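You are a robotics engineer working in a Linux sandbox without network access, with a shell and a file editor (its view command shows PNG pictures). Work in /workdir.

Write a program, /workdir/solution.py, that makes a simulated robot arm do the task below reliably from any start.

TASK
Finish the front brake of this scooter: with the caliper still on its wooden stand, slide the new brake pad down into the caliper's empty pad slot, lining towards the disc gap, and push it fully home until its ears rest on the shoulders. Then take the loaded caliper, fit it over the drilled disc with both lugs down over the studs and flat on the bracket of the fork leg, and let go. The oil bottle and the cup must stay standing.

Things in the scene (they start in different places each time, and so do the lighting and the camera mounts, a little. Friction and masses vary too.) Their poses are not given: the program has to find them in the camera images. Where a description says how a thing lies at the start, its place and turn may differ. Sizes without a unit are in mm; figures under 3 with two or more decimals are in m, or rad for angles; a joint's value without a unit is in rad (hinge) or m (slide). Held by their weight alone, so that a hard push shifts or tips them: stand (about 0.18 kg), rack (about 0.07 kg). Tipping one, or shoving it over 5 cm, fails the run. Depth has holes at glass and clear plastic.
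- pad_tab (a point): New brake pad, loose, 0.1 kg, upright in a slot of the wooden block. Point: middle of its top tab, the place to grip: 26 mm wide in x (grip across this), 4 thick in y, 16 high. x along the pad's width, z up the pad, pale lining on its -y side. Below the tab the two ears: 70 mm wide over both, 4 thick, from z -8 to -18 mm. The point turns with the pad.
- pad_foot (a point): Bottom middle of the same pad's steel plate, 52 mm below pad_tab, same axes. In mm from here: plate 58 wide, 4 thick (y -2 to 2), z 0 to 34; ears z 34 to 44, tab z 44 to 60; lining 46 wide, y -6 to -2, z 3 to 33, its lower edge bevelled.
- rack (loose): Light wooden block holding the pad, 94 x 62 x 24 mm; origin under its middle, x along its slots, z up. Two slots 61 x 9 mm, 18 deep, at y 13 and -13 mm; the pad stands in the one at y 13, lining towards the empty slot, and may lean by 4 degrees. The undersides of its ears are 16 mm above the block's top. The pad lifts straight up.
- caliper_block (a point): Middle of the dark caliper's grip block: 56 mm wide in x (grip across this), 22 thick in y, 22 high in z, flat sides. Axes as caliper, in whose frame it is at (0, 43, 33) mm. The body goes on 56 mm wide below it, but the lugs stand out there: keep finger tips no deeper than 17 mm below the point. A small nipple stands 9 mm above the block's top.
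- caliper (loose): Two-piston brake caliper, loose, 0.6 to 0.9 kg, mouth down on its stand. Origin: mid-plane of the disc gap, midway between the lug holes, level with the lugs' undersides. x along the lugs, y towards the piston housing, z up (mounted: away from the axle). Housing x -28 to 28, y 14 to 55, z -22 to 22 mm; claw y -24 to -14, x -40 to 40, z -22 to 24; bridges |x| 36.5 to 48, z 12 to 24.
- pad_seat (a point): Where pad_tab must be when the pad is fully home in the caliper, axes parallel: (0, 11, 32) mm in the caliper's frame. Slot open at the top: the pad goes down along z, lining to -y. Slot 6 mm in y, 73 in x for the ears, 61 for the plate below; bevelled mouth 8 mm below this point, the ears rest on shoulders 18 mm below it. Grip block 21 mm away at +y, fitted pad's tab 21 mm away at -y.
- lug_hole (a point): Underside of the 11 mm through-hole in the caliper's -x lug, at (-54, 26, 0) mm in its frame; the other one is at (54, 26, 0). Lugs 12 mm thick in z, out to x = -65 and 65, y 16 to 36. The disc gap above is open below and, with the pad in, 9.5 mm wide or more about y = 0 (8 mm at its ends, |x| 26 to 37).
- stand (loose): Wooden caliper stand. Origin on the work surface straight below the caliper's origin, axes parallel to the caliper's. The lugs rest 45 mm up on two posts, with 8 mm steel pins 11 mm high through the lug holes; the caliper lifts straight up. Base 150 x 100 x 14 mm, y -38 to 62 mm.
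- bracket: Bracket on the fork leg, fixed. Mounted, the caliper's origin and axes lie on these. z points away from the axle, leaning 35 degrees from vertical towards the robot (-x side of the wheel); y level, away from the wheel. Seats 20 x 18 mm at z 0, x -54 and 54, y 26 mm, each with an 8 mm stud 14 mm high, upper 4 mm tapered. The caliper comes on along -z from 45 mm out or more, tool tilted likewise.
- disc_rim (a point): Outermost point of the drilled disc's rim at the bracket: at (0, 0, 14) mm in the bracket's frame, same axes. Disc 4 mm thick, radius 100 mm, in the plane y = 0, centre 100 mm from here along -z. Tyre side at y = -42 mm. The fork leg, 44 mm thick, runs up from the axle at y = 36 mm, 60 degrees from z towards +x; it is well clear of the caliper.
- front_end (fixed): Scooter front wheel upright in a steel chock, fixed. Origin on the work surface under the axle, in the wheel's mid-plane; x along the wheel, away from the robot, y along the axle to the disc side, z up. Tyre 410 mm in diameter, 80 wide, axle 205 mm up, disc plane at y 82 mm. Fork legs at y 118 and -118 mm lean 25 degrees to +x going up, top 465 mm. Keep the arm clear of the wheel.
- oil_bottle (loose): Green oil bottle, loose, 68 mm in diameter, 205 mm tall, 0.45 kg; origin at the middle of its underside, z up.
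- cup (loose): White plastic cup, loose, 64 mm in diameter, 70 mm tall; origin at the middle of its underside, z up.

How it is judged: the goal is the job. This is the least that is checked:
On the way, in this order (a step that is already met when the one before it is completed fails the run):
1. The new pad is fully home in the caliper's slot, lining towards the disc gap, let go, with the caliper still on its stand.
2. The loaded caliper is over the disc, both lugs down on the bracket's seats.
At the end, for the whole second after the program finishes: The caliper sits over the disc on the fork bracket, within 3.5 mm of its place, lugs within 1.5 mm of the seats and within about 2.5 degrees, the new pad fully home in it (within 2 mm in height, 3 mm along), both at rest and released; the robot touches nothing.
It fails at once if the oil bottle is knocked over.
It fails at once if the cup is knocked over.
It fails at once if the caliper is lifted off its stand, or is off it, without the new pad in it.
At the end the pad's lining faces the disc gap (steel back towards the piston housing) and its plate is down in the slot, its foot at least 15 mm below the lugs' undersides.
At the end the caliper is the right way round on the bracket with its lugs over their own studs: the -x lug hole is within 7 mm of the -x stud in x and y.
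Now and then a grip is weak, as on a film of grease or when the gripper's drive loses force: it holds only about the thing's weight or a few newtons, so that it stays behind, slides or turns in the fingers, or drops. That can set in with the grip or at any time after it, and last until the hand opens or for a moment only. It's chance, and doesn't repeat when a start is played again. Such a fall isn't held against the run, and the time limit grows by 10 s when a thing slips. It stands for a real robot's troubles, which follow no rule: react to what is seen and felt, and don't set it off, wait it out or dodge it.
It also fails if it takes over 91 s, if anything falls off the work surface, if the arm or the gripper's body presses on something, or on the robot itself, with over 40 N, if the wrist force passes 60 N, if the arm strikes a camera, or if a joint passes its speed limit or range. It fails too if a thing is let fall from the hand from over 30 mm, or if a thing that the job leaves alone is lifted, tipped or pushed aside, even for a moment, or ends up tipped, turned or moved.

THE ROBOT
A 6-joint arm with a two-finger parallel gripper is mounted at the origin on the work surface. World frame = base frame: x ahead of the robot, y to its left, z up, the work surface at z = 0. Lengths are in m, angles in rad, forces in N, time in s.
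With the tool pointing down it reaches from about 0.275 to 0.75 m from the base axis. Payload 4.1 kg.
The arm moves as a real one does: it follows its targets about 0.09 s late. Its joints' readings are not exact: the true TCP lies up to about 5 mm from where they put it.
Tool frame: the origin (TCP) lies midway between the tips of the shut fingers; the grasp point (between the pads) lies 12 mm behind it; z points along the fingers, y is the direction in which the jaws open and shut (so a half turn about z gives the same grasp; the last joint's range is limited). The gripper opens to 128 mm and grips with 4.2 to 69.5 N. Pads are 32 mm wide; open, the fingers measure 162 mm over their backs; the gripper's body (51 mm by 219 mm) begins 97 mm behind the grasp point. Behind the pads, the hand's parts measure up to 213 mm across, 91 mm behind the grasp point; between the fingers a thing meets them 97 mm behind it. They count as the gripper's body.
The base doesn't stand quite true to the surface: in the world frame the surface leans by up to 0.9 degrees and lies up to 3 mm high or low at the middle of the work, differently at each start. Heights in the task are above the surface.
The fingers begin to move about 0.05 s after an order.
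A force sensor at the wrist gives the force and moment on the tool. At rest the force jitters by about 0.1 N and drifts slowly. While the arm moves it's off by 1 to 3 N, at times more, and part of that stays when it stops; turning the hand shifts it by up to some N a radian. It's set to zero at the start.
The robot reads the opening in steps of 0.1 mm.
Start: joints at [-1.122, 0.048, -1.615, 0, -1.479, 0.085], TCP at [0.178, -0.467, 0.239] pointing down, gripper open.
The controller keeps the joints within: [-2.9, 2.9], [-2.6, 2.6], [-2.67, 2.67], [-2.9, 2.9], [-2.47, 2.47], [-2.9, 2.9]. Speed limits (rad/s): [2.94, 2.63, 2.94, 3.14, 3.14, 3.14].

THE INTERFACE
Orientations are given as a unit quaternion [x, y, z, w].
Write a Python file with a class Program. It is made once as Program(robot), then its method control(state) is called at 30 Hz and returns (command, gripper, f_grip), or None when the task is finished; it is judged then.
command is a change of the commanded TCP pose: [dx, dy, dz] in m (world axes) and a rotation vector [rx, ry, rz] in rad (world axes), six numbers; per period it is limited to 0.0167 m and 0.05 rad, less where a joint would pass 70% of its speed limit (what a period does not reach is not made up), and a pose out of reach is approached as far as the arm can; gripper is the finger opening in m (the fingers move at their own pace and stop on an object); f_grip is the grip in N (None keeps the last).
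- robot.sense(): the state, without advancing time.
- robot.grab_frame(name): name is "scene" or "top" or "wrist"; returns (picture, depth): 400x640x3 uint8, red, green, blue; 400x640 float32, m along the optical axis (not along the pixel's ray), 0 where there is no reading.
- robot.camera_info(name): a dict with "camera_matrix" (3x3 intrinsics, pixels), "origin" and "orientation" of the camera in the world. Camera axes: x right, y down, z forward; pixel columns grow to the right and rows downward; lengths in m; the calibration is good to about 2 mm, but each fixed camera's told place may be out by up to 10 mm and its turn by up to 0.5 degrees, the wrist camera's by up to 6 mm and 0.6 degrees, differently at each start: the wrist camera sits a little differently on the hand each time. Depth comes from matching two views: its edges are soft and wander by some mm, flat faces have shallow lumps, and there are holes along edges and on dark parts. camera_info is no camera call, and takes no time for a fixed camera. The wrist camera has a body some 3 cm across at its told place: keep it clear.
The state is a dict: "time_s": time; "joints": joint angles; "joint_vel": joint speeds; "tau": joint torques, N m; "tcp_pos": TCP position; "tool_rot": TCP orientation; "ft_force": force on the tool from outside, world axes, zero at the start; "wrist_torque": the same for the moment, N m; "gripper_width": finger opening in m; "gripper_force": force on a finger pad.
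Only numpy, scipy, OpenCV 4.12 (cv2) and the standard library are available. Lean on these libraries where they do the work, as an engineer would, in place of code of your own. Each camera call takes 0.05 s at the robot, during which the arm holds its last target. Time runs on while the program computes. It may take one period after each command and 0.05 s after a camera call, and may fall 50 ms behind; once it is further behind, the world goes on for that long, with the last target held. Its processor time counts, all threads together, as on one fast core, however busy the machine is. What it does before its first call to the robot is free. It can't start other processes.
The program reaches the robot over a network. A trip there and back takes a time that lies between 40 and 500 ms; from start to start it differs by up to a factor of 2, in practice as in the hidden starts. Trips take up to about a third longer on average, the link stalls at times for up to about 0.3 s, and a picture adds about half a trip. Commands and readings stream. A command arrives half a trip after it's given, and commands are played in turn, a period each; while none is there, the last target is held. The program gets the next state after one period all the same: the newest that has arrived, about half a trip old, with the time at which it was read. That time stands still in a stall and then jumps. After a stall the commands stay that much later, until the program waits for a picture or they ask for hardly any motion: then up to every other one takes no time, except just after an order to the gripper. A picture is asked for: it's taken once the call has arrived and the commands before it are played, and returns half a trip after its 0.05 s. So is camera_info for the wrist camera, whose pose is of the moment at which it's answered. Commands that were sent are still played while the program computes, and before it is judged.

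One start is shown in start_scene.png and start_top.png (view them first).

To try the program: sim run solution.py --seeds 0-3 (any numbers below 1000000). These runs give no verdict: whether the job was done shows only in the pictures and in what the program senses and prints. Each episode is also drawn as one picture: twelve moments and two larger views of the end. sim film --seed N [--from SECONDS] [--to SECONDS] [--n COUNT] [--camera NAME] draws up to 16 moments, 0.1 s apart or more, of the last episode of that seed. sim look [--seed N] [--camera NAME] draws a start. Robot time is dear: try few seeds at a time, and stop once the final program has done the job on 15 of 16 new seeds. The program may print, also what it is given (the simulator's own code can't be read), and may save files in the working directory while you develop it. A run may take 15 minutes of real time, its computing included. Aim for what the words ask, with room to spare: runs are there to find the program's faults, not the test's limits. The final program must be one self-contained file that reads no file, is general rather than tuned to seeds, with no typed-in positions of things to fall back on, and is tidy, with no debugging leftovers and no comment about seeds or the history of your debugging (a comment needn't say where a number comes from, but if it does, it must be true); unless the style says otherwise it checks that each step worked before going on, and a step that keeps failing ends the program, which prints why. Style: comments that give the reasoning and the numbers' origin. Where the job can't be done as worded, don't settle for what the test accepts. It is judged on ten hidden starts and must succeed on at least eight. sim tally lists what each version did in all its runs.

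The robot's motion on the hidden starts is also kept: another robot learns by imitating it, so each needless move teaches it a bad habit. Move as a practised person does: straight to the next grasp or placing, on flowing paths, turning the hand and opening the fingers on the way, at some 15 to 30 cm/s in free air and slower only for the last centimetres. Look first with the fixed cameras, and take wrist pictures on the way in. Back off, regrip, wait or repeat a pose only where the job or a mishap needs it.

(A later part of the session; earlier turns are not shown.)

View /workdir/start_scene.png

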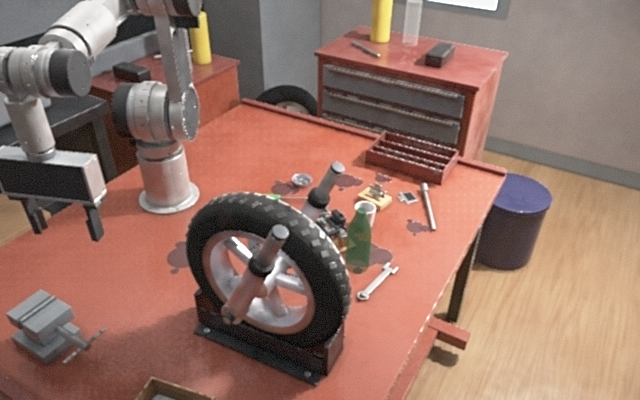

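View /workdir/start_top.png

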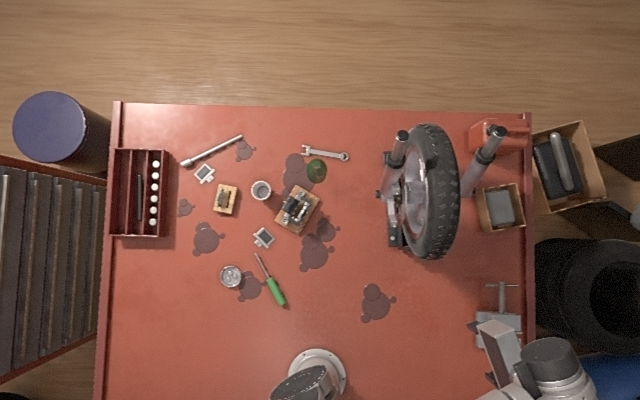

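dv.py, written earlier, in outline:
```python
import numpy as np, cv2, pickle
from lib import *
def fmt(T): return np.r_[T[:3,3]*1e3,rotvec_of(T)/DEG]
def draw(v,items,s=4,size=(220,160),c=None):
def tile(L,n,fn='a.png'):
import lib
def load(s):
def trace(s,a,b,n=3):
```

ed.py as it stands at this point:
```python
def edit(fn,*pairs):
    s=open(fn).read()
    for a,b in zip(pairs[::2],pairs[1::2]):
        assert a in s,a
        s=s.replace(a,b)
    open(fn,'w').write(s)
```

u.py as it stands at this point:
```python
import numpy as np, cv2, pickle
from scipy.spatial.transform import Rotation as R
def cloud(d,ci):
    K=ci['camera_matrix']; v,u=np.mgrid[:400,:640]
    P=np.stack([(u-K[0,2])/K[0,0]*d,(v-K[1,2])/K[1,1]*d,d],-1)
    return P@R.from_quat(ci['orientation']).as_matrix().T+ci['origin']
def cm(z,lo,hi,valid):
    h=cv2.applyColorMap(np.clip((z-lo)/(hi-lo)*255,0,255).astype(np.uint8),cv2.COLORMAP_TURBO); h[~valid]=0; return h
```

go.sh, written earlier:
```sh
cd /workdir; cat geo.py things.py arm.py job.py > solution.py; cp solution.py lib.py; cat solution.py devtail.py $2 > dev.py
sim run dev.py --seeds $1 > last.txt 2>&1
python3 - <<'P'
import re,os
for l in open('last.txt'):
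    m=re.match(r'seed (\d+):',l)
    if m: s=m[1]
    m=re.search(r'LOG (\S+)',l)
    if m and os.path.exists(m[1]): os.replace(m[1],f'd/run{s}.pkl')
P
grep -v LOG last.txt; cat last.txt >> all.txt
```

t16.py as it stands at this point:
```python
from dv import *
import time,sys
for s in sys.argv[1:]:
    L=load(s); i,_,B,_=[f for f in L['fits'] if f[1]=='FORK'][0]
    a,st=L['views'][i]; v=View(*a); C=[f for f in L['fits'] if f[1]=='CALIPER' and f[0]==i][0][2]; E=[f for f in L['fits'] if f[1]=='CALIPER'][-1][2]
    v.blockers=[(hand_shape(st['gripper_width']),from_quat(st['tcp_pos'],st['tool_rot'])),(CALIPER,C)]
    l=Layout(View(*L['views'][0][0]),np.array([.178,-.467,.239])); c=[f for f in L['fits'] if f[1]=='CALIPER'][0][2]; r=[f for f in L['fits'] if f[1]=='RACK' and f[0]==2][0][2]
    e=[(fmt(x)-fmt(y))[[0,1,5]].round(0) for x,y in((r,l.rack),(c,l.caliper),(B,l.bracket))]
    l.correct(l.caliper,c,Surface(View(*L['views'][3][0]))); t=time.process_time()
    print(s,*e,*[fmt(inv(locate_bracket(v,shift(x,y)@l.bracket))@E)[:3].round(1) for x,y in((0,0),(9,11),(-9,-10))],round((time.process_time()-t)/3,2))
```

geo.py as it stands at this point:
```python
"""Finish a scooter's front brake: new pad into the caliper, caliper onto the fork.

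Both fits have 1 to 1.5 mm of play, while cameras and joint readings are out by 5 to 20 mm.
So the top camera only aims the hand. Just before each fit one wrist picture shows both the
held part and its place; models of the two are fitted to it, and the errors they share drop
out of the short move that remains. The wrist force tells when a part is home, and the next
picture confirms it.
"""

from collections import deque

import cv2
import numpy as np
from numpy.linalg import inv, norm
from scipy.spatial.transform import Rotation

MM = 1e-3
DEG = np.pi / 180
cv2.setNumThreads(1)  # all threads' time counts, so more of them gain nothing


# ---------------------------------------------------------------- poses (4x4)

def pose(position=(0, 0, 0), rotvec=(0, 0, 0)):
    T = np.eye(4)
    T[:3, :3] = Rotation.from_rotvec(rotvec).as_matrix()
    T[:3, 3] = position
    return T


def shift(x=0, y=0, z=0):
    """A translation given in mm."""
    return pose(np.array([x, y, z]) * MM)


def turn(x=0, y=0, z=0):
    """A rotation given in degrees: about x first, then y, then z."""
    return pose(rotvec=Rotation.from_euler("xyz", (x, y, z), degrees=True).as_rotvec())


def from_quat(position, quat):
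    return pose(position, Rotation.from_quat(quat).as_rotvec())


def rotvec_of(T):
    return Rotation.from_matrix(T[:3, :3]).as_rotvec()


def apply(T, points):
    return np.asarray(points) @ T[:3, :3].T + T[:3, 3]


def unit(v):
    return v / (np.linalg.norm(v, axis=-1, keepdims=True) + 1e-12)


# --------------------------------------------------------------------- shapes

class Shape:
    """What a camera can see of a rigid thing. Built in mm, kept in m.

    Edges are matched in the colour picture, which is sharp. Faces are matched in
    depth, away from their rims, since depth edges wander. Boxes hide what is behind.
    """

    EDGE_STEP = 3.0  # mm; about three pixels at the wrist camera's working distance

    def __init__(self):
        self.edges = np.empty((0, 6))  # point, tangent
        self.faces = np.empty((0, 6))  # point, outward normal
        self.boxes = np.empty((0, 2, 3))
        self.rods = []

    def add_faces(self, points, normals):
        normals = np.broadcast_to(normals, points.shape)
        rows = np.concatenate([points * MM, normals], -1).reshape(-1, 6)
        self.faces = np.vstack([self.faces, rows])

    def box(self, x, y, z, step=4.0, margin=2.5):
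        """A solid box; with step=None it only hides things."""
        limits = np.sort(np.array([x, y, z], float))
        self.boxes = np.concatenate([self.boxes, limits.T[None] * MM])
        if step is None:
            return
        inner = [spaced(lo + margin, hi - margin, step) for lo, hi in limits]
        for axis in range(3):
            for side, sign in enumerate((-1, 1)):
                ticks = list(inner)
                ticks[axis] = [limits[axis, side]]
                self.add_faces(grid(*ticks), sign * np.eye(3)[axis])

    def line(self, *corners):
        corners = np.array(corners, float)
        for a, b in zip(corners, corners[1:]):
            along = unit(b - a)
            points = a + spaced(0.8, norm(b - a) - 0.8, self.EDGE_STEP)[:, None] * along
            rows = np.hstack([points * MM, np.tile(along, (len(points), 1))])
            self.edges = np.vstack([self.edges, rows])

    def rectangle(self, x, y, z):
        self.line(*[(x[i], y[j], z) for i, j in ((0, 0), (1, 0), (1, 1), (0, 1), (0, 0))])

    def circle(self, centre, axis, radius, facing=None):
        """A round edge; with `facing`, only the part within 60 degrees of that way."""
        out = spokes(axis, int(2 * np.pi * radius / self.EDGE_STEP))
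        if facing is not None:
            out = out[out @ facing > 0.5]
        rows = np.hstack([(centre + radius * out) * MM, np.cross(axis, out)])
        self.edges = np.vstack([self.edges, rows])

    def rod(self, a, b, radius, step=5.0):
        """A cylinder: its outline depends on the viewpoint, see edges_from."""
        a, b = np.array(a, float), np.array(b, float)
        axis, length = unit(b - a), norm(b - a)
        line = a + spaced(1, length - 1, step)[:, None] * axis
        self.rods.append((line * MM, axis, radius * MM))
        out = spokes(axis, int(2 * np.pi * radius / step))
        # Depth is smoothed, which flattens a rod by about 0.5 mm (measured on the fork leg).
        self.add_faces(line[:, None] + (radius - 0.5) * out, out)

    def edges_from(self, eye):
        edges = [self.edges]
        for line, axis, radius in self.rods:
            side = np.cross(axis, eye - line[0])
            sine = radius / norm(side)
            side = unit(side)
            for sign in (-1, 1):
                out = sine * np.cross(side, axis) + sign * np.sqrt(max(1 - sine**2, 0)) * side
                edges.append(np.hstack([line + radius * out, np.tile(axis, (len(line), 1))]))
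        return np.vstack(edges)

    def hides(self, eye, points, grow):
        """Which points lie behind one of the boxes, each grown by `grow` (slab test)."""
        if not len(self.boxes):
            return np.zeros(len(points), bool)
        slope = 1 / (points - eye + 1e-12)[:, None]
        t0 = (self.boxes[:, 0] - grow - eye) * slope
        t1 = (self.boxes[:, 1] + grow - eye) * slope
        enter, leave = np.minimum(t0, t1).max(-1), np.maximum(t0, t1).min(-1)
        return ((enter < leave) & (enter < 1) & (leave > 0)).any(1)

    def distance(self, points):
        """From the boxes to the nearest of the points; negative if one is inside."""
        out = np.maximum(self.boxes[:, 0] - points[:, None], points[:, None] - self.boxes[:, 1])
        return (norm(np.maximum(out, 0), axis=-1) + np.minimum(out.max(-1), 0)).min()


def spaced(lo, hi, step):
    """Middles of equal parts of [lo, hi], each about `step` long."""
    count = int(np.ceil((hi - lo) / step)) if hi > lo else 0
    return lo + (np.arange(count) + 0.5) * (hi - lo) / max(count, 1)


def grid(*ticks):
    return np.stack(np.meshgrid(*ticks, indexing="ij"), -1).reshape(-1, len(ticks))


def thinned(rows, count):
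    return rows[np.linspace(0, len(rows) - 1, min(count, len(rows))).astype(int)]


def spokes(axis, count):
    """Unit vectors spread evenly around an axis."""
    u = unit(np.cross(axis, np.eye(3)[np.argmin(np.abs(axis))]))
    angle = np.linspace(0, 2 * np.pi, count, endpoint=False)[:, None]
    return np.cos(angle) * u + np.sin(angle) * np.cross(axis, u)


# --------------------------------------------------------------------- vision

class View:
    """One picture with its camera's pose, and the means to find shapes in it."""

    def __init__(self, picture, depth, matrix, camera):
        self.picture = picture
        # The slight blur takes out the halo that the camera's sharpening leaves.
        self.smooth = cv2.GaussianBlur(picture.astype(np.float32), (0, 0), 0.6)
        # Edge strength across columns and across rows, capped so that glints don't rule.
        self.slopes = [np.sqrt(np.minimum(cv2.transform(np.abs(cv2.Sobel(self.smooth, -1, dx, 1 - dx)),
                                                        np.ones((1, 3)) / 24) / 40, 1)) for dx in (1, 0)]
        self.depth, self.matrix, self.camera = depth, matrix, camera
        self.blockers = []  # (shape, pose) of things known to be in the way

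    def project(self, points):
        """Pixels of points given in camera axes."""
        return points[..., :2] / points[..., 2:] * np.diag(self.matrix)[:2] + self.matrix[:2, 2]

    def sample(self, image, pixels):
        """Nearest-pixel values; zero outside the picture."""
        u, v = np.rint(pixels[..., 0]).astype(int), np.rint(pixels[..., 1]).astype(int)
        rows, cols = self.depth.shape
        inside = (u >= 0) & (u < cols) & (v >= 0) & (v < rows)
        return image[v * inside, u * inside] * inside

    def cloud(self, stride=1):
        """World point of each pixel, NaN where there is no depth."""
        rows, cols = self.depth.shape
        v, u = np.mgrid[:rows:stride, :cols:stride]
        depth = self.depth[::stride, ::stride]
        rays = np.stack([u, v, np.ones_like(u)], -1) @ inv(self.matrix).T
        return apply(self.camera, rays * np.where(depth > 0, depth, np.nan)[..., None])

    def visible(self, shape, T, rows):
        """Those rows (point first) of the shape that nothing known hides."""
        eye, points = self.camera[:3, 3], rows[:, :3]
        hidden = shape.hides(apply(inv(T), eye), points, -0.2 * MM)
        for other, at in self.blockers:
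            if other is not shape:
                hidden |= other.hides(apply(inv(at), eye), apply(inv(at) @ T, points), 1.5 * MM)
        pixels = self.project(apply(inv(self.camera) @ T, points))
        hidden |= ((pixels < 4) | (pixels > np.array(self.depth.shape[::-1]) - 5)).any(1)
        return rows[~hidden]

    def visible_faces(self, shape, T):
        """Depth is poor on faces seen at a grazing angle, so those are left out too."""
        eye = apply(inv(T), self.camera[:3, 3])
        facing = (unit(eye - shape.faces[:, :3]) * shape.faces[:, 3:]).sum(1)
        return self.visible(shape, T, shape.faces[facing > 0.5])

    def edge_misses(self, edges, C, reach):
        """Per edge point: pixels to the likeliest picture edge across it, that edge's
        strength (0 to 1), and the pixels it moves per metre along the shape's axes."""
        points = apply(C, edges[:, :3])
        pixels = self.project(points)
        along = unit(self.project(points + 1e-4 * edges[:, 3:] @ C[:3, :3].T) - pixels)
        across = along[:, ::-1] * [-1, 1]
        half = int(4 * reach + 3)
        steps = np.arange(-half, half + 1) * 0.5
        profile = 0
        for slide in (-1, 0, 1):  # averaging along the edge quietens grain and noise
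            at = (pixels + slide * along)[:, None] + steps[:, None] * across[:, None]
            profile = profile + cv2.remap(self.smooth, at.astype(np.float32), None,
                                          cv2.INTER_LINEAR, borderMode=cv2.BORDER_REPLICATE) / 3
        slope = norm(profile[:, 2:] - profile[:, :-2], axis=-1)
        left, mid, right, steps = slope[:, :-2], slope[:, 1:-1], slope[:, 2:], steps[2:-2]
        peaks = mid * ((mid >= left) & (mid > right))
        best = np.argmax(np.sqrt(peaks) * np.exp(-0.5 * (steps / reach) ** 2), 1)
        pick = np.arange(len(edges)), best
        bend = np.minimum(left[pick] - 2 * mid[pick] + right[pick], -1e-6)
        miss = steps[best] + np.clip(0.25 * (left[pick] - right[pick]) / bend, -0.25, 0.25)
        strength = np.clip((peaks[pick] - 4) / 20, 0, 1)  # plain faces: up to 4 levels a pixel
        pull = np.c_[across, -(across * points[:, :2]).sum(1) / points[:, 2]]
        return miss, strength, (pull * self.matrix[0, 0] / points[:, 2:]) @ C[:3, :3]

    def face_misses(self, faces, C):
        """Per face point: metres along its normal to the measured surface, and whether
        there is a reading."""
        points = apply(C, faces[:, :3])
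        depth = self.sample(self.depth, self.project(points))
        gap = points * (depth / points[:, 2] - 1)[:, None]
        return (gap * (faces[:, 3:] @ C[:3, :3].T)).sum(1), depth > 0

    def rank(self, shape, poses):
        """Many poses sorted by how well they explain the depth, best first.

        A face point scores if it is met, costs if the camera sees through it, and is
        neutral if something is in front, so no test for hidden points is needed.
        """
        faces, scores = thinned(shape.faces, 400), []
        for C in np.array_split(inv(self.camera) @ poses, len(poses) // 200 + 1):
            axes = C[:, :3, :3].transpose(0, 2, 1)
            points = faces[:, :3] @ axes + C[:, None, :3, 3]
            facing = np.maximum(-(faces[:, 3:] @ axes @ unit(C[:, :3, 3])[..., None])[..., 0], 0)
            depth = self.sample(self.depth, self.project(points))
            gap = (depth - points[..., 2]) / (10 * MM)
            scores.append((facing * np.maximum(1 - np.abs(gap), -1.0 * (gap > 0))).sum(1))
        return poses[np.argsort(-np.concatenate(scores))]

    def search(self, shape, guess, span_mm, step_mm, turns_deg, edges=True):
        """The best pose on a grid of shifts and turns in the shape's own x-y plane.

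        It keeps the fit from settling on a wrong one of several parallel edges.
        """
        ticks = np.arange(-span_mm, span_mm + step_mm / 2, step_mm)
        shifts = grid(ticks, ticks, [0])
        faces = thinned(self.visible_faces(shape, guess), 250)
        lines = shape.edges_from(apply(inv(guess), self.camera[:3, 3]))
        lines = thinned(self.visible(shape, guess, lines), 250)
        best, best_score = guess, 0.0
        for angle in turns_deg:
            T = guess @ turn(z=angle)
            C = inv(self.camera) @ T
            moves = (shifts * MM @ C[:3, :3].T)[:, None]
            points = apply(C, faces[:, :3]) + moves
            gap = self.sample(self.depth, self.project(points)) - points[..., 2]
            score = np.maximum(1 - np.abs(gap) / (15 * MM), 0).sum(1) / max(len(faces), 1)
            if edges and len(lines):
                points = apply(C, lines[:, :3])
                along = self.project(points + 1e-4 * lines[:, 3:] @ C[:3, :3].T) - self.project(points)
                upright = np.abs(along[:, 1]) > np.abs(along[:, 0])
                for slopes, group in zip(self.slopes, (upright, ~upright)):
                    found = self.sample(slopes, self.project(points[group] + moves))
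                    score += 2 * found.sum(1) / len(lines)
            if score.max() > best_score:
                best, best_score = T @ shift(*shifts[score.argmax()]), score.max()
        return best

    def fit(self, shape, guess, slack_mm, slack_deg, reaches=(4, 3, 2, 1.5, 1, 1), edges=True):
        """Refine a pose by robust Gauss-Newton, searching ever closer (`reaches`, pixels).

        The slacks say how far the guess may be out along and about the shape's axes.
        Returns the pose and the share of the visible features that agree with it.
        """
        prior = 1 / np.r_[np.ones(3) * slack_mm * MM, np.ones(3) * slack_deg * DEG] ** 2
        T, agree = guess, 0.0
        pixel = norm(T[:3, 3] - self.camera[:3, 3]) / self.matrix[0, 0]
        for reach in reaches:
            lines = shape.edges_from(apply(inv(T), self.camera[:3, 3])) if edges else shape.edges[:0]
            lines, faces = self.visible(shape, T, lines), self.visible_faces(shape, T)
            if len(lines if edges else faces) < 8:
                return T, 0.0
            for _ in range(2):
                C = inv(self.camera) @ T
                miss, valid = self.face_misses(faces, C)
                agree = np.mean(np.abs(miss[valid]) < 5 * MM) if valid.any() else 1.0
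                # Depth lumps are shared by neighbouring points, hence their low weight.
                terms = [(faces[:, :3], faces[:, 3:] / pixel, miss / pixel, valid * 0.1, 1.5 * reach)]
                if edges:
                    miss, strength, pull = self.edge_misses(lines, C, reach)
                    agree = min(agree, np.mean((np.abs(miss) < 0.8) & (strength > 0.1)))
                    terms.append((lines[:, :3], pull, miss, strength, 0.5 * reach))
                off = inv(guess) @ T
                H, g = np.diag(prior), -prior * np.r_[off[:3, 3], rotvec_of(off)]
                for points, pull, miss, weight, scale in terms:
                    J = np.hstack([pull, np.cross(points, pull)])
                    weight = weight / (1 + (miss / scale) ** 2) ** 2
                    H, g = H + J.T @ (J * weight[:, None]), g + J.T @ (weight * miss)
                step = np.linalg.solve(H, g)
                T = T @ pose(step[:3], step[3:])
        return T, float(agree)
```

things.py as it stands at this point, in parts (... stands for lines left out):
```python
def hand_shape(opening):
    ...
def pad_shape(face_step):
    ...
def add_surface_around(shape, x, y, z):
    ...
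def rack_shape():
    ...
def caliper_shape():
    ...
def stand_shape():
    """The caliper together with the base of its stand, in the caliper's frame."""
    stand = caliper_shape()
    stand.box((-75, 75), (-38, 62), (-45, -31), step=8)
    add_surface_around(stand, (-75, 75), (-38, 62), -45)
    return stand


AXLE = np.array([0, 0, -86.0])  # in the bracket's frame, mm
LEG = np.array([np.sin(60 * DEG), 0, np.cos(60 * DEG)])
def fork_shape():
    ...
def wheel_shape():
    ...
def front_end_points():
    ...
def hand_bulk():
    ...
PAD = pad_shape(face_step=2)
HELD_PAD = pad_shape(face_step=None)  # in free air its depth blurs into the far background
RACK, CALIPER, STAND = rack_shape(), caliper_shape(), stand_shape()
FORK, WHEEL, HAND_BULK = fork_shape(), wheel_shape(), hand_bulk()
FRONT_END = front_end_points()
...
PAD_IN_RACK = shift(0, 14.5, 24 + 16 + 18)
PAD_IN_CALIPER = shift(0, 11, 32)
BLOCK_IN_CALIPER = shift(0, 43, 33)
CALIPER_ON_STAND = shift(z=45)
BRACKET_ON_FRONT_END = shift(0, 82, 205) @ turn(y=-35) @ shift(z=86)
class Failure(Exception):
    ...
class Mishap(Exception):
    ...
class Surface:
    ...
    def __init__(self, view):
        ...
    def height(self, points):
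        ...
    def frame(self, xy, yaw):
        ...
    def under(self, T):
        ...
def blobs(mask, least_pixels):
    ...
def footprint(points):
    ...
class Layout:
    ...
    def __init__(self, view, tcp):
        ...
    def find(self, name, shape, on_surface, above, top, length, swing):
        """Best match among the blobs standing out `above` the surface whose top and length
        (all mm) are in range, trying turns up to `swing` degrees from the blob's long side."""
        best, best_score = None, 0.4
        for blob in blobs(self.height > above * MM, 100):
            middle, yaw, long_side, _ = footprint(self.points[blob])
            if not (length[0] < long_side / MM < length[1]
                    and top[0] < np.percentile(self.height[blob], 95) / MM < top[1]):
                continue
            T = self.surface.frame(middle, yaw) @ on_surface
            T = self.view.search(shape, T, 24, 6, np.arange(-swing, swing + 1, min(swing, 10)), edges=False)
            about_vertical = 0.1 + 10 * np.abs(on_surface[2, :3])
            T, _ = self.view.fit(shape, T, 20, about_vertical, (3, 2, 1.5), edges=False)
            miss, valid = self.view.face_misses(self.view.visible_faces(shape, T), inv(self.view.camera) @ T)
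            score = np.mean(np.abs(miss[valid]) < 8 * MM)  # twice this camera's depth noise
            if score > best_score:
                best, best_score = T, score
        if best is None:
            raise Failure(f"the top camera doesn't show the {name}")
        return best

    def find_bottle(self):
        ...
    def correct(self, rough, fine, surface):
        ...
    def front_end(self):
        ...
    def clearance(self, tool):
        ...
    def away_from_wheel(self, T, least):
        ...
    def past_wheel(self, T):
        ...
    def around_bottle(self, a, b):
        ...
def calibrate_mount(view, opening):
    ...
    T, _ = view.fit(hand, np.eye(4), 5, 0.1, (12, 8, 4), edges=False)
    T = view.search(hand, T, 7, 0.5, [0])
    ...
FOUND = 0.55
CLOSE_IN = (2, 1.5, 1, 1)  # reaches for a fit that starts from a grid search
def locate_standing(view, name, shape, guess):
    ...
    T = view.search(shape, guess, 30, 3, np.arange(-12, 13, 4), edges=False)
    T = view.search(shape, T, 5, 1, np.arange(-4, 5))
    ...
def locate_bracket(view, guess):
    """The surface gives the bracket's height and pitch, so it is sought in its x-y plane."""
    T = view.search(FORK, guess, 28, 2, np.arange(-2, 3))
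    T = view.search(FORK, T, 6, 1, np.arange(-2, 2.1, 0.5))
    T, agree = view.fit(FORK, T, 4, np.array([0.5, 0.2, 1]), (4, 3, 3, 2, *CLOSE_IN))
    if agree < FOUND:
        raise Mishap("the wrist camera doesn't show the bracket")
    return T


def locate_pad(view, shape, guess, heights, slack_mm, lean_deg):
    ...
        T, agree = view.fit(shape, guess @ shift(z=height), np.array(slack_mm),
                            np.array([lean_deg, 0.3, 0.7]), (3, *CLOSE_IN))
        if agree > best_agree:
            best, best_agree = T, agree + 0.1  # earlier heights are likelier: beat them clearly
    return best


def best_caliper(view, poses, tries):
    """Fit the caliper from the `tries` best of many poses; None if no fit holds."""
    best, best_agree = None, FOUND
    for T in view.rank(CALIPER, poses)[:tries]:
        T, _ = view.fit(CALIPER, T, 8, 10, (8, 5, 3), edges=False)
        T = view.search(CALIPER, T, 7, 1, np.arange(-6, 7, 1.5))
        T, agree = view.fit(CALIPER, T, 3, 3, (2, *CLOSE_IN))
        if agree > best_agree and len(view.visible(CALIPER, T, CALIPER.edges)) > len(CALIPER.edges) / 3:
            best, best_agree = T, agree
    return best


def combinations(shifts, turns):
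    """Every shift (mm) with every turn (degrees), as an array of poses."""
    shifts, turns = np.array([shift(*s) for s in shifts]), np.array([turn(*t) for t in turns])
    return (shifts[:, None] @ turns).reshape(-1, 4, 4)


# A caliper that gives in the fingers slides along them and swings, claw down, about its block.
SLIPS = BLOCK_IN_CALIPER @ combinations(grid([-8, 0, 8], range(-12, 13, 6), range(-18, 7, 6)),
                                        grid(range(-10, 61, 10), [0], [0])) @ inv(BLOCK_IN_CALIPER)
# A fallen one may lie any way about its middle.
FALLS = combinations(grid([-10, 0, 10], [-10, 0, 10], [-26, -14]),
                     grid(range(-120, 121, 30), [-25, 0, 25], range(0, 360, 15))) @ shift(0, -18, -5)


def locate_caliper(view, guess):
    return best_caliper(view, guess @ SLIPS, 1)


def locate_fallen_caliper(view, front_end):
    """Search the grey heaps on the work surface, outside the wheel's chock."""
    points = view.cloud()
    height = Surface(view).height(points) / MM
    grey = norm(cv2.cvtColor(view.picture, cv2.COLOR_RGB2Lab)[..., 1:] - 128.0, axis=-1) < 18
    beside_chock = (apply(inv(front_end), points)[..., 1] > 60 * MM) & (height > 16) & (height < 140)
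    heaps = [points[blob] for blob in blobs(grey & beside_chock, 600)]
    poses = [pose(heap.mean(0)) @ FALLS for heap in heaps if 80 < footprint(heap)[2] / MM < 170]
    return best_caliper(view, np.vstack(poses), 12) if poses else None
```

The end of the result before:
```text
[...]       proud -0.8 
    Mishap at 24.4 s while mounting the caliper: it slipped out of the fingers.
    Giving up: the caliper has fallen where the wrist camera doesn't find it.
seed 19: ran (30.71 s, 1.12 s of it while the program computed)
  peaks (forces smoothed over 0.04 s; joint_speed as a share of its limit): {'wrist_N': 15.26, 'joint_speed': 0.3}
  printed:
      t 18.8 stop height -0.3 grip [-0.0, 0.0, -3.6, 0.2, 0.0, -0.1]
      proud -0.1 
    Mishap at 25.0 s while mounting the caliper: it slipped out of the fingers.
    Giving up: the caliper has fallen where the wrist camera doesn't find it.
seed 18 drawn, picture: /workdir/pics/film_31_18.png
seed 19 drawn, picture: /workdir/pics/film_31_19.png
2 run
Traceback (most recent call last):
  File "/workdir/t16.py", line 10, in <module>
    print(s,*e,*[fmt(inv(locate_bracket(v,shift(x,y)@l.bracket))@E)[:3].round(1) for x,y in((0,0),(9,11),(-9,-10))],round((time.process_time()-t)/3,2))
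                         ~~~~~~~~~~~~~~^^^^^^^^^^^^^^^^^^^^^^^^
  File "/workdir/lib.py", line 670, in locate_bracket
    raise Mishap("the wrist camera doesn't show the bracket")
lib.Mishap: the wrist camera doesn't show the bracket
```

```bash
cd /workdir; sed -i 's/^for s in sys.argv/lib.FOUND=0\nfor s in sys.argv/' t16.py; OMP_NUM_THREADS=1 python3 t16.py $(seq 6 16); python3 -c "
from dv import *
O=[]
for s in(17,18,19):
    L=load(s); v=View(*L['views'][-1][0]); f=sorted([f for f in L['fits'] if f[0]==len(L['views'])-1],key=lambda f:f[3]); print([round(x[3],2) for x in f],fmt(f[-1][2]))
    O.append(draw(v,[(CALIPER,f[-1][2])],3,(320,240),(320,140)))
tile(O,2)"
```

View /workdir/a.png

```text
6 [ 9. -5.  2.] [ 5. -2. -1.] [ 3. -1.  0.] [-2.3 -0.3  0. ] [13.8  1.1  9.8] [-2.3 -0.3 -0. ] 0.16
7 [ 5. -3. -4.] [-2. -2.  4.] [2. 0. 0.] [-2.1 -0.3  0.3] [-2.1 -0.2  0.4] [-2.1 -0.3  0.2] 0.15
8 [ 4.  5. -5.] [ 0. -1. -6.] [ 1.  3. -0.] [-2.7  0.  -0.1] [13.7 -0.3  9.1] [-2.7 -0.  -0.1] 0.15
9 [ -5. -12.  -4.] [ -8. -10.   1.] [-10.  -7.   1.] [-1.9 -0.5 -0.3] [-2.  -0.4 -0.2] [-1.9 -0.5 -0.4] 0.15
10 [ 5. -3.  4.] [ 1. -8. -5.] [ 3. -5.  1.] [-0.7 -1.1  0.2] [-0.8 -1.1  0.3] [-0.7 -1.2  0.2] 0.15
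11 [16. -6. -0.] [ 8. -3. -5.] [ 8. -5.  1.] [-1.4 -0.9  0.2] [-1.5 -0.9  0.2] [-1.4 -0.9  0.1] 0.15
12 [  6. -11.  -2.] [  1. -14.   2.] [ 3. -8. -0.] [-1.6 -0.3  0.2] [-1.7 -0.3  0.3] [-1.6 -0.4  0.2] 0.14
13 [ -5. -11.   0.] [ -1. -15.   5.] [ -6. -12.   1.] [-3.1 -0.4 -0.1] [14.4  2.2 10.1] [-3.1 -0.4 -0.1] 0.14
14 [  9. -15.  -4.] [ 11. -11.   7.] [  2. -10.  -0.] [ 2.3 -0.5  2.5] [16.  -0.1 10.3] [-1.7 -0.8  0. ] 0.15
15 [ 5. -5. -4.] [  1. -12.  -4.] [-2. -9.  0.] [-0.8 -0.9  0.5] [-0.9 -0.9  0.5] [-0.9 -0.9  0.4] 0.15
16 [ 7.  3. -3.] [12.  5.  0.] [5. 1. 1.] [-1.4  1.1  0.4] [15.   1.5  9.6] [-1.4  1.1  0.3] 0.14
[0.19, 0.22, 0.27, 0.28, 0.3, 0.33, 0.33, 0.34, 0.37, 0.37, 0.37, 0.39, 0.47] [491.48 100.47  55.69  72.19  34.51   5.82]
[0.23, 0.24, 0.26, 0.26, 0.34, 0.4, 0.4, 0.42, 0.45, 0.51, 0.51, 0.52, 0.6] [456.74 287.55  56.81 -93.17 -11.08  10.81]
[0.15, 0.18, 0.18, 0.19, 0.19, 0.2, 0.21, 0.24, 0.26, 0.33, 0.35, 0.37, 0.41] [  62.98    1.56   21.58  -78.38 -112.18   61.97]
```

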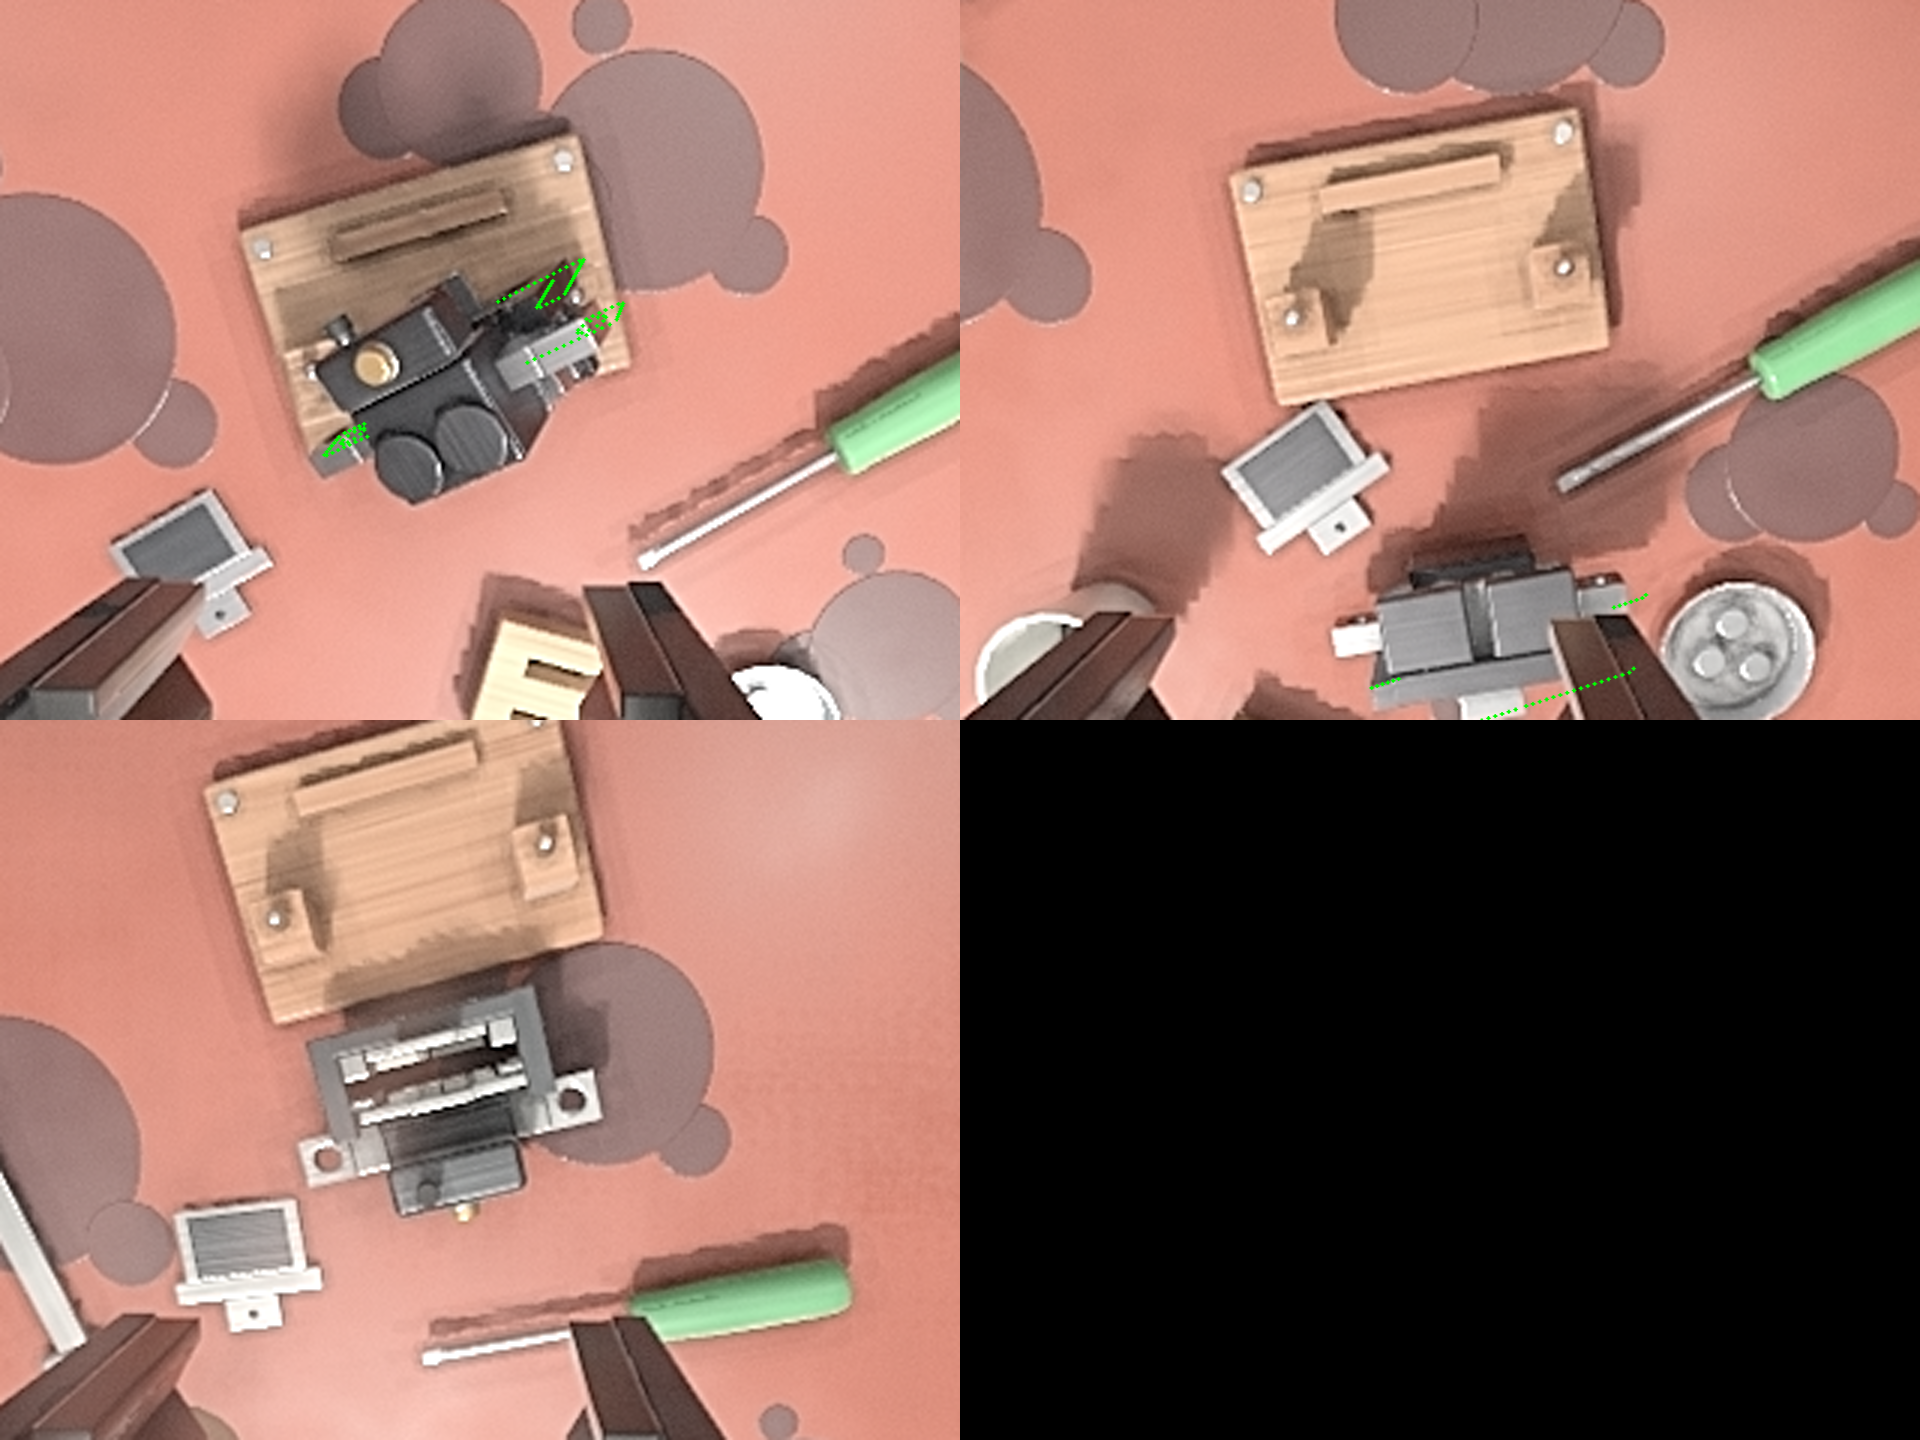

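```bash
cd /workdir; python3 - <<'E'
from ed import edit
edit('geo.py','turns_deg, edges=True):','turns_deg, edges=True, plane=np.eye(4)):','''on a grid of shifts and turns in the shape's own x-y plane.

        It keeps the fit from settling on a wrong one of several parallel edges.''','''on a grid of shifts and turns in the x-y plane of `plane`, a
        rotation in the shape's frame. It keeps the fit off wrong ones of parallel edges.''',
'shifts = grid(ticks, ticks, [0])','shifts = apply(plane, grid(ticks, ticks, [0]))','T = guess @ turn(z=angle)','T = guess @ plane @ turn(z=angle) @ inv(plane)')
edit('things.py','''"""The surface gives the bracket's height and pitch, so it is sought in its x-y plane."""
''','''"""The surface gives the bracket's height and tilt, so only level errors are searched."""
    level = turn(y=35)
''','np.arange(-2, 3))','np.arange(-2, 3), plane=level)','np.arange(-2, 2.1, 0.5))','np.arange(-2, 2.1, 0.5), plane=level)',
'''step=8)
    add_surface_around(stand''','''step=8)
    stand.rectangle((-75, 75), (-38, 62), -31)
    add_surface_around(stand''',
'''            miss, valid = self.view.face_misses(''','''            if len(shape.edges):
                T = self.view.search(shape, T, 9, 1.5, np.arange(-10, 11, 2))
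            miss, valid = self.view.face_misses(''',
'''# A fallen one may lie any way about its middle.''','''# A fallen one may face any way, but can be taken again only if it lies roughly upright.''',
'grid(range(-120, 121, 30), [-25, 0, 25], range(0, 360, 15))','grid(range(-40, 61, 20), [-20, 0, 20], range(0, 360, 15))',
'''    beside_chock = (apply(inv(front_end), points)[..., 1] > 60 * MM) & (height > 16) & (height < 140)
    heaps = [points[blob] for blob in blobs(grey & beside_chock, 600)]
    poses = [pose(heap.mean(0)) @ FALLS for heap in heaps if 80 < footprint(heap)[2] / MM < 170]
    return best_caliper(view, np.vstack(poses), 12) if poses else None
''','''    in_the_open = (apply(inv(front_end), points)[..., 1] > 60 * MM) & (norm(points, axis=-1) > 0.25)
    heaps = [points[blob] for blob in blobs(grey & in_the_open & (height > 16) & (height < 140), 600)]
    return best_caliper(view, [T for heap in heaps if 80 < footprint(heap)[2] / MM < 170
                               for T in view.rank(CALIPER, pose(heap.mean(0)) @ FALLS)[:8]])
''',"outside the wheel's chock.","away from the chock and the robot's base.",
'''def best_caliper(view, poses, tries):
    """Fit the caliper from the `tries` best of many poses; None if no fit holds."""''','''def best_caliper(view, starts):
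    """The best fit of the caliper from several starting poses; None if none holds."""''',
'in view.rank(CALIPER, poses)[:tries]:','in starts:','best_caliper(view, guess @ SLIPS, 1)','best_caliper(view, view.rank(CALIPER, guess @ SLIPS)[:2])')
E
cat geo.py things.py arm.py job.py > lib.py; OMP_NUM_THREADS=1 python3 t16.py $(seq 0 16);  python3 -c "
from dv import *
for s in(17,18,19):
    L=load(s); a,st=L['views'][-1]; v=View(*a); v.blockers=[(hand_shape(st['gripper_width']),from_quat(st['tcp_pos'],st['tool_rot']))]
    l=Layout(View(*L['views'][0][0]),np.array([.178,-.467,.239])); T=locate_fallen_caliper(v,l.front_end); print(None if T is None else fmt(T))"
```

```text
0 [-4. -3.  1.] [-3. -5.  2.] [-3. -7.  1.] [-2.5 -0.   0.1] [-2.5 -0.   0.1] [-2.5 -0.   0.1] 0.15
1 [ 12. -17.  -1.] [  9. -18.   1.] [  6. -19.   1.] [-2.1 -0.6 -0.4] [-1.  -0.5  0.2] [-1.  -0.4  0.3] 0.14
2 [-6. -3.  2.] [-6. -4. -0.] [-5. -8.  0.] [-2.7  0.2  0.1] [-2.7  0.2  0.1] [-2.7  0.2  0.2] 0.15
3 [4. 7. 1.] [4. 4. 0.] [ 2.  3. -1.] [-1.8 -0.4  0.3] [-1.8 -0.5  0.1] [-1.8 -0.4  0.3] 0.15
4 [ 8. -2.  1.] [ 8. -5.  1.] [ 8. -6.  1.] [-1.5 -0.5  0.5] [-1.5 -0.6  0.4] [-1.5 -0.5  0.5] 0.15
5 [ 3. -3.  1.] [ 3. -4. -0.] [ 4. -8.  1.] [ 1.1 -0.   0.3] [ 1.1 -0.   0.3] [ 1.1 -0.   0.3] 0.15
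6 [ 9.  0. -2.] [6. 1. 1.] [ 3. -1.  0.] [-2.4 -0.3  0.1] [-2.4 -0.3  0.1] [-2.4 -0.3  0.1] 0.15
7 [5. 0. 2.] [ 3.  0. -0.] [2. 0. 0.] [-2.1 -0.2  0.4] [-2.1 -0.1  0.5] [-2.2  0.   0.6] 0.14
8 [2. 5. 3.] [ 2.  2. -0.] [ 1.  3. -0.] [-2.6  0.1 -0. ] [-2.7  0.1  0. ] [-2.6  0.1 -0. ] 0.15
9 [-7. -8.  0.] [ -8. -10.  -1.] [-10.  -7.   1.] [-2.  -0.2  0. ] [-2.  -0.2  0. ] [-2.  -0.3 -0.1] 0.15
10 [ 3. -5.  0.] [ 6. -5.  1.] [ 3. -5.  1.] [-0.8 -1.1  0.3] [-0.8 -1.1  0.3] [-0.8 -1.1  0.3] 0.14
11 [16. -1. -0.] [12. -4. -1.] [ 8. -5.  1.] [-1.4 -0.9  0.2] [-1.4 -0.9  0.2] [-1.4 -0.9  0.2] 0.15
12 [ 2. -8.  2.] [  0. -11.   0.] [ 3. -8. -0.] [-1.7 -0.3  0.2] [-1.7 -0.3  0.3] [-1.6 -0.3  0.3] 0.14
13 [-4. -8.  0.] [ -7. -10.  -1.] [ -6. -12.   1.] [-3.1 -0.4  0. ] [-3.1 -0.3  0.1] [-3.1 -0.4  0.1] 0.15
14 [  7. -11.  -0.] [  7. -13.   1.] [  2. -10.  -0.] [-1.7 -0.8  0.1] [-1.7 -0.8  0.1] [-1.7 -0.8  0.1] 0.14
15 [ 5. -5. -0.] [ 5. -8. -0.] [-2. -9.  0.] [-0.9 -0.9  0.5] [-0.9 -0.8  0.6] [-0.9 -0.9  0.5] 0.14
16 [9. 6. 1.] [9. 4. 0.] [5. 1. 1.] [-1.4  1.1  0.5] [-1.4  1.1  0.5] [-1.4  1.1  0.5] 0.14
[497.71  92.81  55.49  70.46  20.34 -17.7 ]
None
[499.24  27.22  20.19   0.57  -0.3   17.58]
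```

```bash
cd /workdir; cat > inj3.py <<'E'
_c=Program.control; _T={}
def _control(self,state):
    out=_c(self,state); a=self.arm; t=state['time_s']
    if out and a.holding:
        k=a.held_width>.04; _T.setdefault(k,t)
        if k and t<_T[k]+3: out=(out[0],out[1],4.2)
        if not k and t<_T[k]+.7: out=(out[0],.028,out[2])
    return out
Program.control=_control
E
cat > inj4.py <<'E'
_i2=Arm.insert; _n=set()
def _bad(self,seat,grip,*a,**k):
    c=self.held_width>.04
    if c not in _n: _n.add(c); seat=seat@(shift(6.5,0) if c else shift(0,5))
    return (yield from _i2(self,seat,grip,*a,**k))
Arm.insert=_bad
E
cat > inj5.py <<'E'
_c=Program.control; _T={}
def _control(self,state):
    out=_c(self,state); a=self.arm; t=state['time_s']
    if out and a.holding:
        k=a.held_width>.04; seat=self.layout.bracket if k else self.layout.caliper@PAD_IN_CALIPER
        if norm((a.target@inv(self.grip)-seat)[:3,3])<.026: _T.setdefault(k,t)
        if k and t<_T.get(k,-9)+5: out=(out[0],out[1],4.2)
        if not k and t<_T.get(k,-9)+.25: out=(out[0],.03,out[2])
    return out
Program.control=_control
E
sh go.sh 19 inj2.py; sh go.sh 20 inj3.py; sh go.sh 21 inj4.py; sh go.sh 22 inj5.py
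```

```text
seed 19: ran (48.23 s, 1.73 s of it while the program computed)
  peaks (forces smoothed over 0.04 s; joint_speed as a share of its limit): {'wrist_N': 23.46, 'joint_speed': 0.3}
  printed:
      t 18.8 stop height -0.6 grip [-0.0, 0.1, -3.5, 0.4, 0.0, -0.0]
      proud -0.2 
    Mishap at 25.0 s while mounting the caliper: it slipped out of the fingers.
      proud 0.2 
      t 43.8 stop height -0.0 grip [-0.2, 42.9, 17.7, -0.4, -0.1, -0.1]
      proud -0.1 caliper on bracket [-3.3, -0.0, -0.0, 0.0, 0.3, -0.4]
      agree han1:0.92 RAC2:0.75 PAD2:0.77 HEL3:0.94 CAL3:0.83 CAL4:0.78 PAD4:0.82 CAL5:0.80 CAL6:0.72 PAD6:0.79 CAL7:0.86 FOR7:0.75 CAL8:0.84 PAD8:0.79
    Done: the caliper is on the bracket, with the new pad home in it.
seed 19 drawn, picture: /workdir/pics/film_32_19.png
1 run
seed 20: ran (48.24 s, 1.31 s of it while the program computed)
  peaks (forces smoothed over 0.04 s; joint_speed as a share of its limit): {'wrist_N': 35.74, 'joint_speed': 0.37}
  printed:
    Mishap at 9.5 s while fitting the pad: it slipped out of the fingers.
      t 21.6 stop height 0.7 grip [-0.0, -1.1, -4.0, -7.7, 0.0, 0.0]
      proud -0.3 
    Mishap at 27.3 s while mounting the caliper: it slipped out of the fingers.
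      proud -0.2 
      t 44.3 stop height 0.3 grip [-0.1, 42.4, 20.4, -9.3, -0.3, 0.1]
      proud -1.7 caliper on bracket [-2.7, -0.3, 0.3, 0.0, 0.0, -0.0]
      agree han1:0.98 RAC2:0.68 PAD2:0.83 RAC3:0.69 PAD3:0.86 HEL4:0.97 CAL4:0.82 CAL5:0.88 PAD5:0.94 CAL6:0.79 CAL7:0.84 PAD7:0.89 CAL8:0.78 FOR8:0.76 CAL9:0.87 PAD9:0.85
    Done: the caliper is on the bracket, with the new pad home in it.
seed 20 drawn, picture: /workdir/pics/film_33_20.png
1 run
seed 21: ran (48.16 s, 1.5 s of it while the program computed)
  peaks (forces smoothed over 0.04 s; joint_speed as a share of its limit): {'wrist_N': 38.35, 'joint_speed': 0.33}
  printed:
    Mishap at 9.3 s while fitting the pad: it slipped out of the fingers.
      t 18.5 stop height 45.4 grip [-0.0, -0.5, -4.2, -3.4, 0.0, 0.1]
    Mishap at 18.5 s while fitting the pad: it stuck 45 mm above its seat.
      t 24.7 stop height 0.5 grip [-0.0, -0.5, -4.2, -3.4, 0.0, 0.2]
      proud 0.2 
      t 35.4 stop height 14.0 grip [-0.2, 42.9, 17.9, -0.4, -0.2, -0.0]
    Mishap at 36.1 s while mounting the caliper: it stopped 14 mm above the seats.
      t 44.2 stop height 0.2 grip [-0.3, 42.8, 18.0, -0.1, -0.4, -0.1]
      proud -0.7 caliper on bracket [-2.9, -0.5, -0.1, 0.5, -0.0, -0.5]
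      agree han1:0.97 RAC2:0.75 PAD2:0.86 RAC3:0.80 PAD3:0.86 HEL4:0.95 CAL4:0.77 HEL5:0.95 CAL5:0.83 CAL6:0.80 PAD6:0.87 CAL7:0.88 FOR7:0.71 CAL8:0.82 CAL9:0.87 FOR9:0.77 CAL10:0.85 PAD10:0.79
    Done: the caliper is on the bracket, with the new pad home in it.
seed 21 drawn, picture: /workdir/pics/film_34_21.png
1 run
seed 22: ran (2.06 s)
  peaks (forces smoothed over 0.04 s; joint_speed as a share of its limit): {'wrist_N': 0.03, 'joint_speed': 0.0}
  printed:
    Giving up: the top camera doesn't show the caliper.
1 run
```

```bash
cd /workdir; python3 -c "
from dv import *
trace(21,8,9.5,3)
v=View(*load(22)['views'][0][0]); P=v.cloud(); h=Surface(v).height(P)
for b in blobs(h>.035,100):
    f=footprint(P[b])
    if .3<f[0][0]<.8: print(f,np.percentile(h[b],95))
import u
cv2.imwrite('a.png',cv2.resize(np.hstack([v.picture[100:300,180:500,::-1],u.cm(np.nan_to_num(h),0,.12,v.depth>0)[100:300,180:500]]),None,fx=3,fy=3))"
```

View /workdir/a.png

```text
8.03 [470.6 195.5  55.5] lead [-0.1 -0.1  0. ] F [ 0.  -0.   0.1] M [ 0.07 -0.03  0.01] w 32.9 g 0.0
8.12 [470.6 195.6  55.4] lead [-0.2 -0.1  0.1] F [ 0.1 -0.  -0.1] M [ 0.07 -0.05  0.  ] w 25.1 g 30.0
8.22 [470.6 195.6  55.4] lead [-0.2 -0.2  0.5] F [ 0.   0.1 -0.1] M [ 0.07 -0.04 -0.01] w 25.1 g 30.0
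8.30 [470.6 195.6  55.4] lead [-0.2 -0.3  2.5] F [-0.2 -0.   0.1] M [ 0.07  0.   -0.  ] w 25.8 g 7.1
8.42 [470.6 195.5  55.4] lead [-0.1 -0.6  7.4] F [-0.2 -0.1  0.3] M [ 0.07  0.01 -0.  ] w 25.8 g 3.8
8.53 [470.6 195.5  55.4] lead [-0.1 -1.2 16.1] F [-0.2 -0.   0.4] M [ 0.07  0.02 -0.  ] w 25.8 g 3.8
8.62 [470.6 195.5  55.4] lead [-0.2 -1.9 26.8] F [-0.2 -0.1  0.4] M [0.06 0.02 0.  ] w 25.8 g 3.8
8.70 [470.4 195.4  55.4] lead [-0.4 -2.7 46.5] F [ 0.5 -0.1 -0.4] M [ 0.08 -0.09  0.  ] w 25.8 g 3.8
8.82 [469.2 194.7  57.7] lead [ 0.6 -3.5 62.4] F [ 0.2 -0.1 -0.9] M [ 0.07 -0.05 -0.01] w 25.8 g 3.8
8.91 [469.2 194.6  62.9] lead [ 1.6 -6.8 70.6] F [-0.2 -0.2 -0.9] M [ 0.07 -0.02 -0.01] w 25.7 g 3.8
9.03 [470.5 195.1  75.1] lead [  2.3 -11.4  67.5] F [ 0.7 -0.3 -0.7] M [ 0.08 -0.05 -0.01] w 5.5 g 0.0
9.12 [470.1 194.7  89.3] lead [  4.5 -14.7  58.1] F [ 0.3  0.1 -1.1] M [ 0.06 -0.02  0.  ] w 0.6 g 0.0
9.19 [469.9 194.7 102.4] lead [  5.8 -16.4  47.1] F [ 0.2  0.8 -0.8] M [ 0.06  0.02 -0.  ] w 0.5 g 0.0
9.32 [473.2 195.  128.8] lead [  3.2 -15.   20.9] F [0.2 0.7 1.6] M [ 0.08 -0.02  0.  ] w 0.5 g 0.0
9.43 [475.9 191.7 142.3] lead [  1.4 -10.6   7.6] F [0.3 0.2 0.9] M [ 0.07 -0.02 -0.  ] w 0.5 g 0.0
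(array([ 0.62, -0.17]), -0.5708769423240945, 0.5192312002182007, 0.3778163194656372) 0.4076549830263278
(array([0.63, 0.6 ]), 0.02443706629402631, 0.30204108357429504, 0.1322665959596634) 0.04980400324726748
(array([0.62, 0.71]), 0.0060800076917726376, 0.30704525113105774, 0.031120458617806435) 0.05046169438481683
(array([0.35, 1.02]), 0.011158295427538878, 0.7468646764755249, 0.07062424719333649) 0.14612253959905622
(array([ 0.6 , -0.63]), 0.17935720822459778, 0.15060865879058838, 0.14828239381313324) 0.05801332194807734
(array([0.6, 0.6]), -0.02289612799779306, 0.1738228052854538, 0.017065318301320076) 0.04304667018330657
(array([0.52, 0.65]), 0.009861915422266998, 0.09799311310052872, 0.017001161351799965) 0.04499354209399746
```

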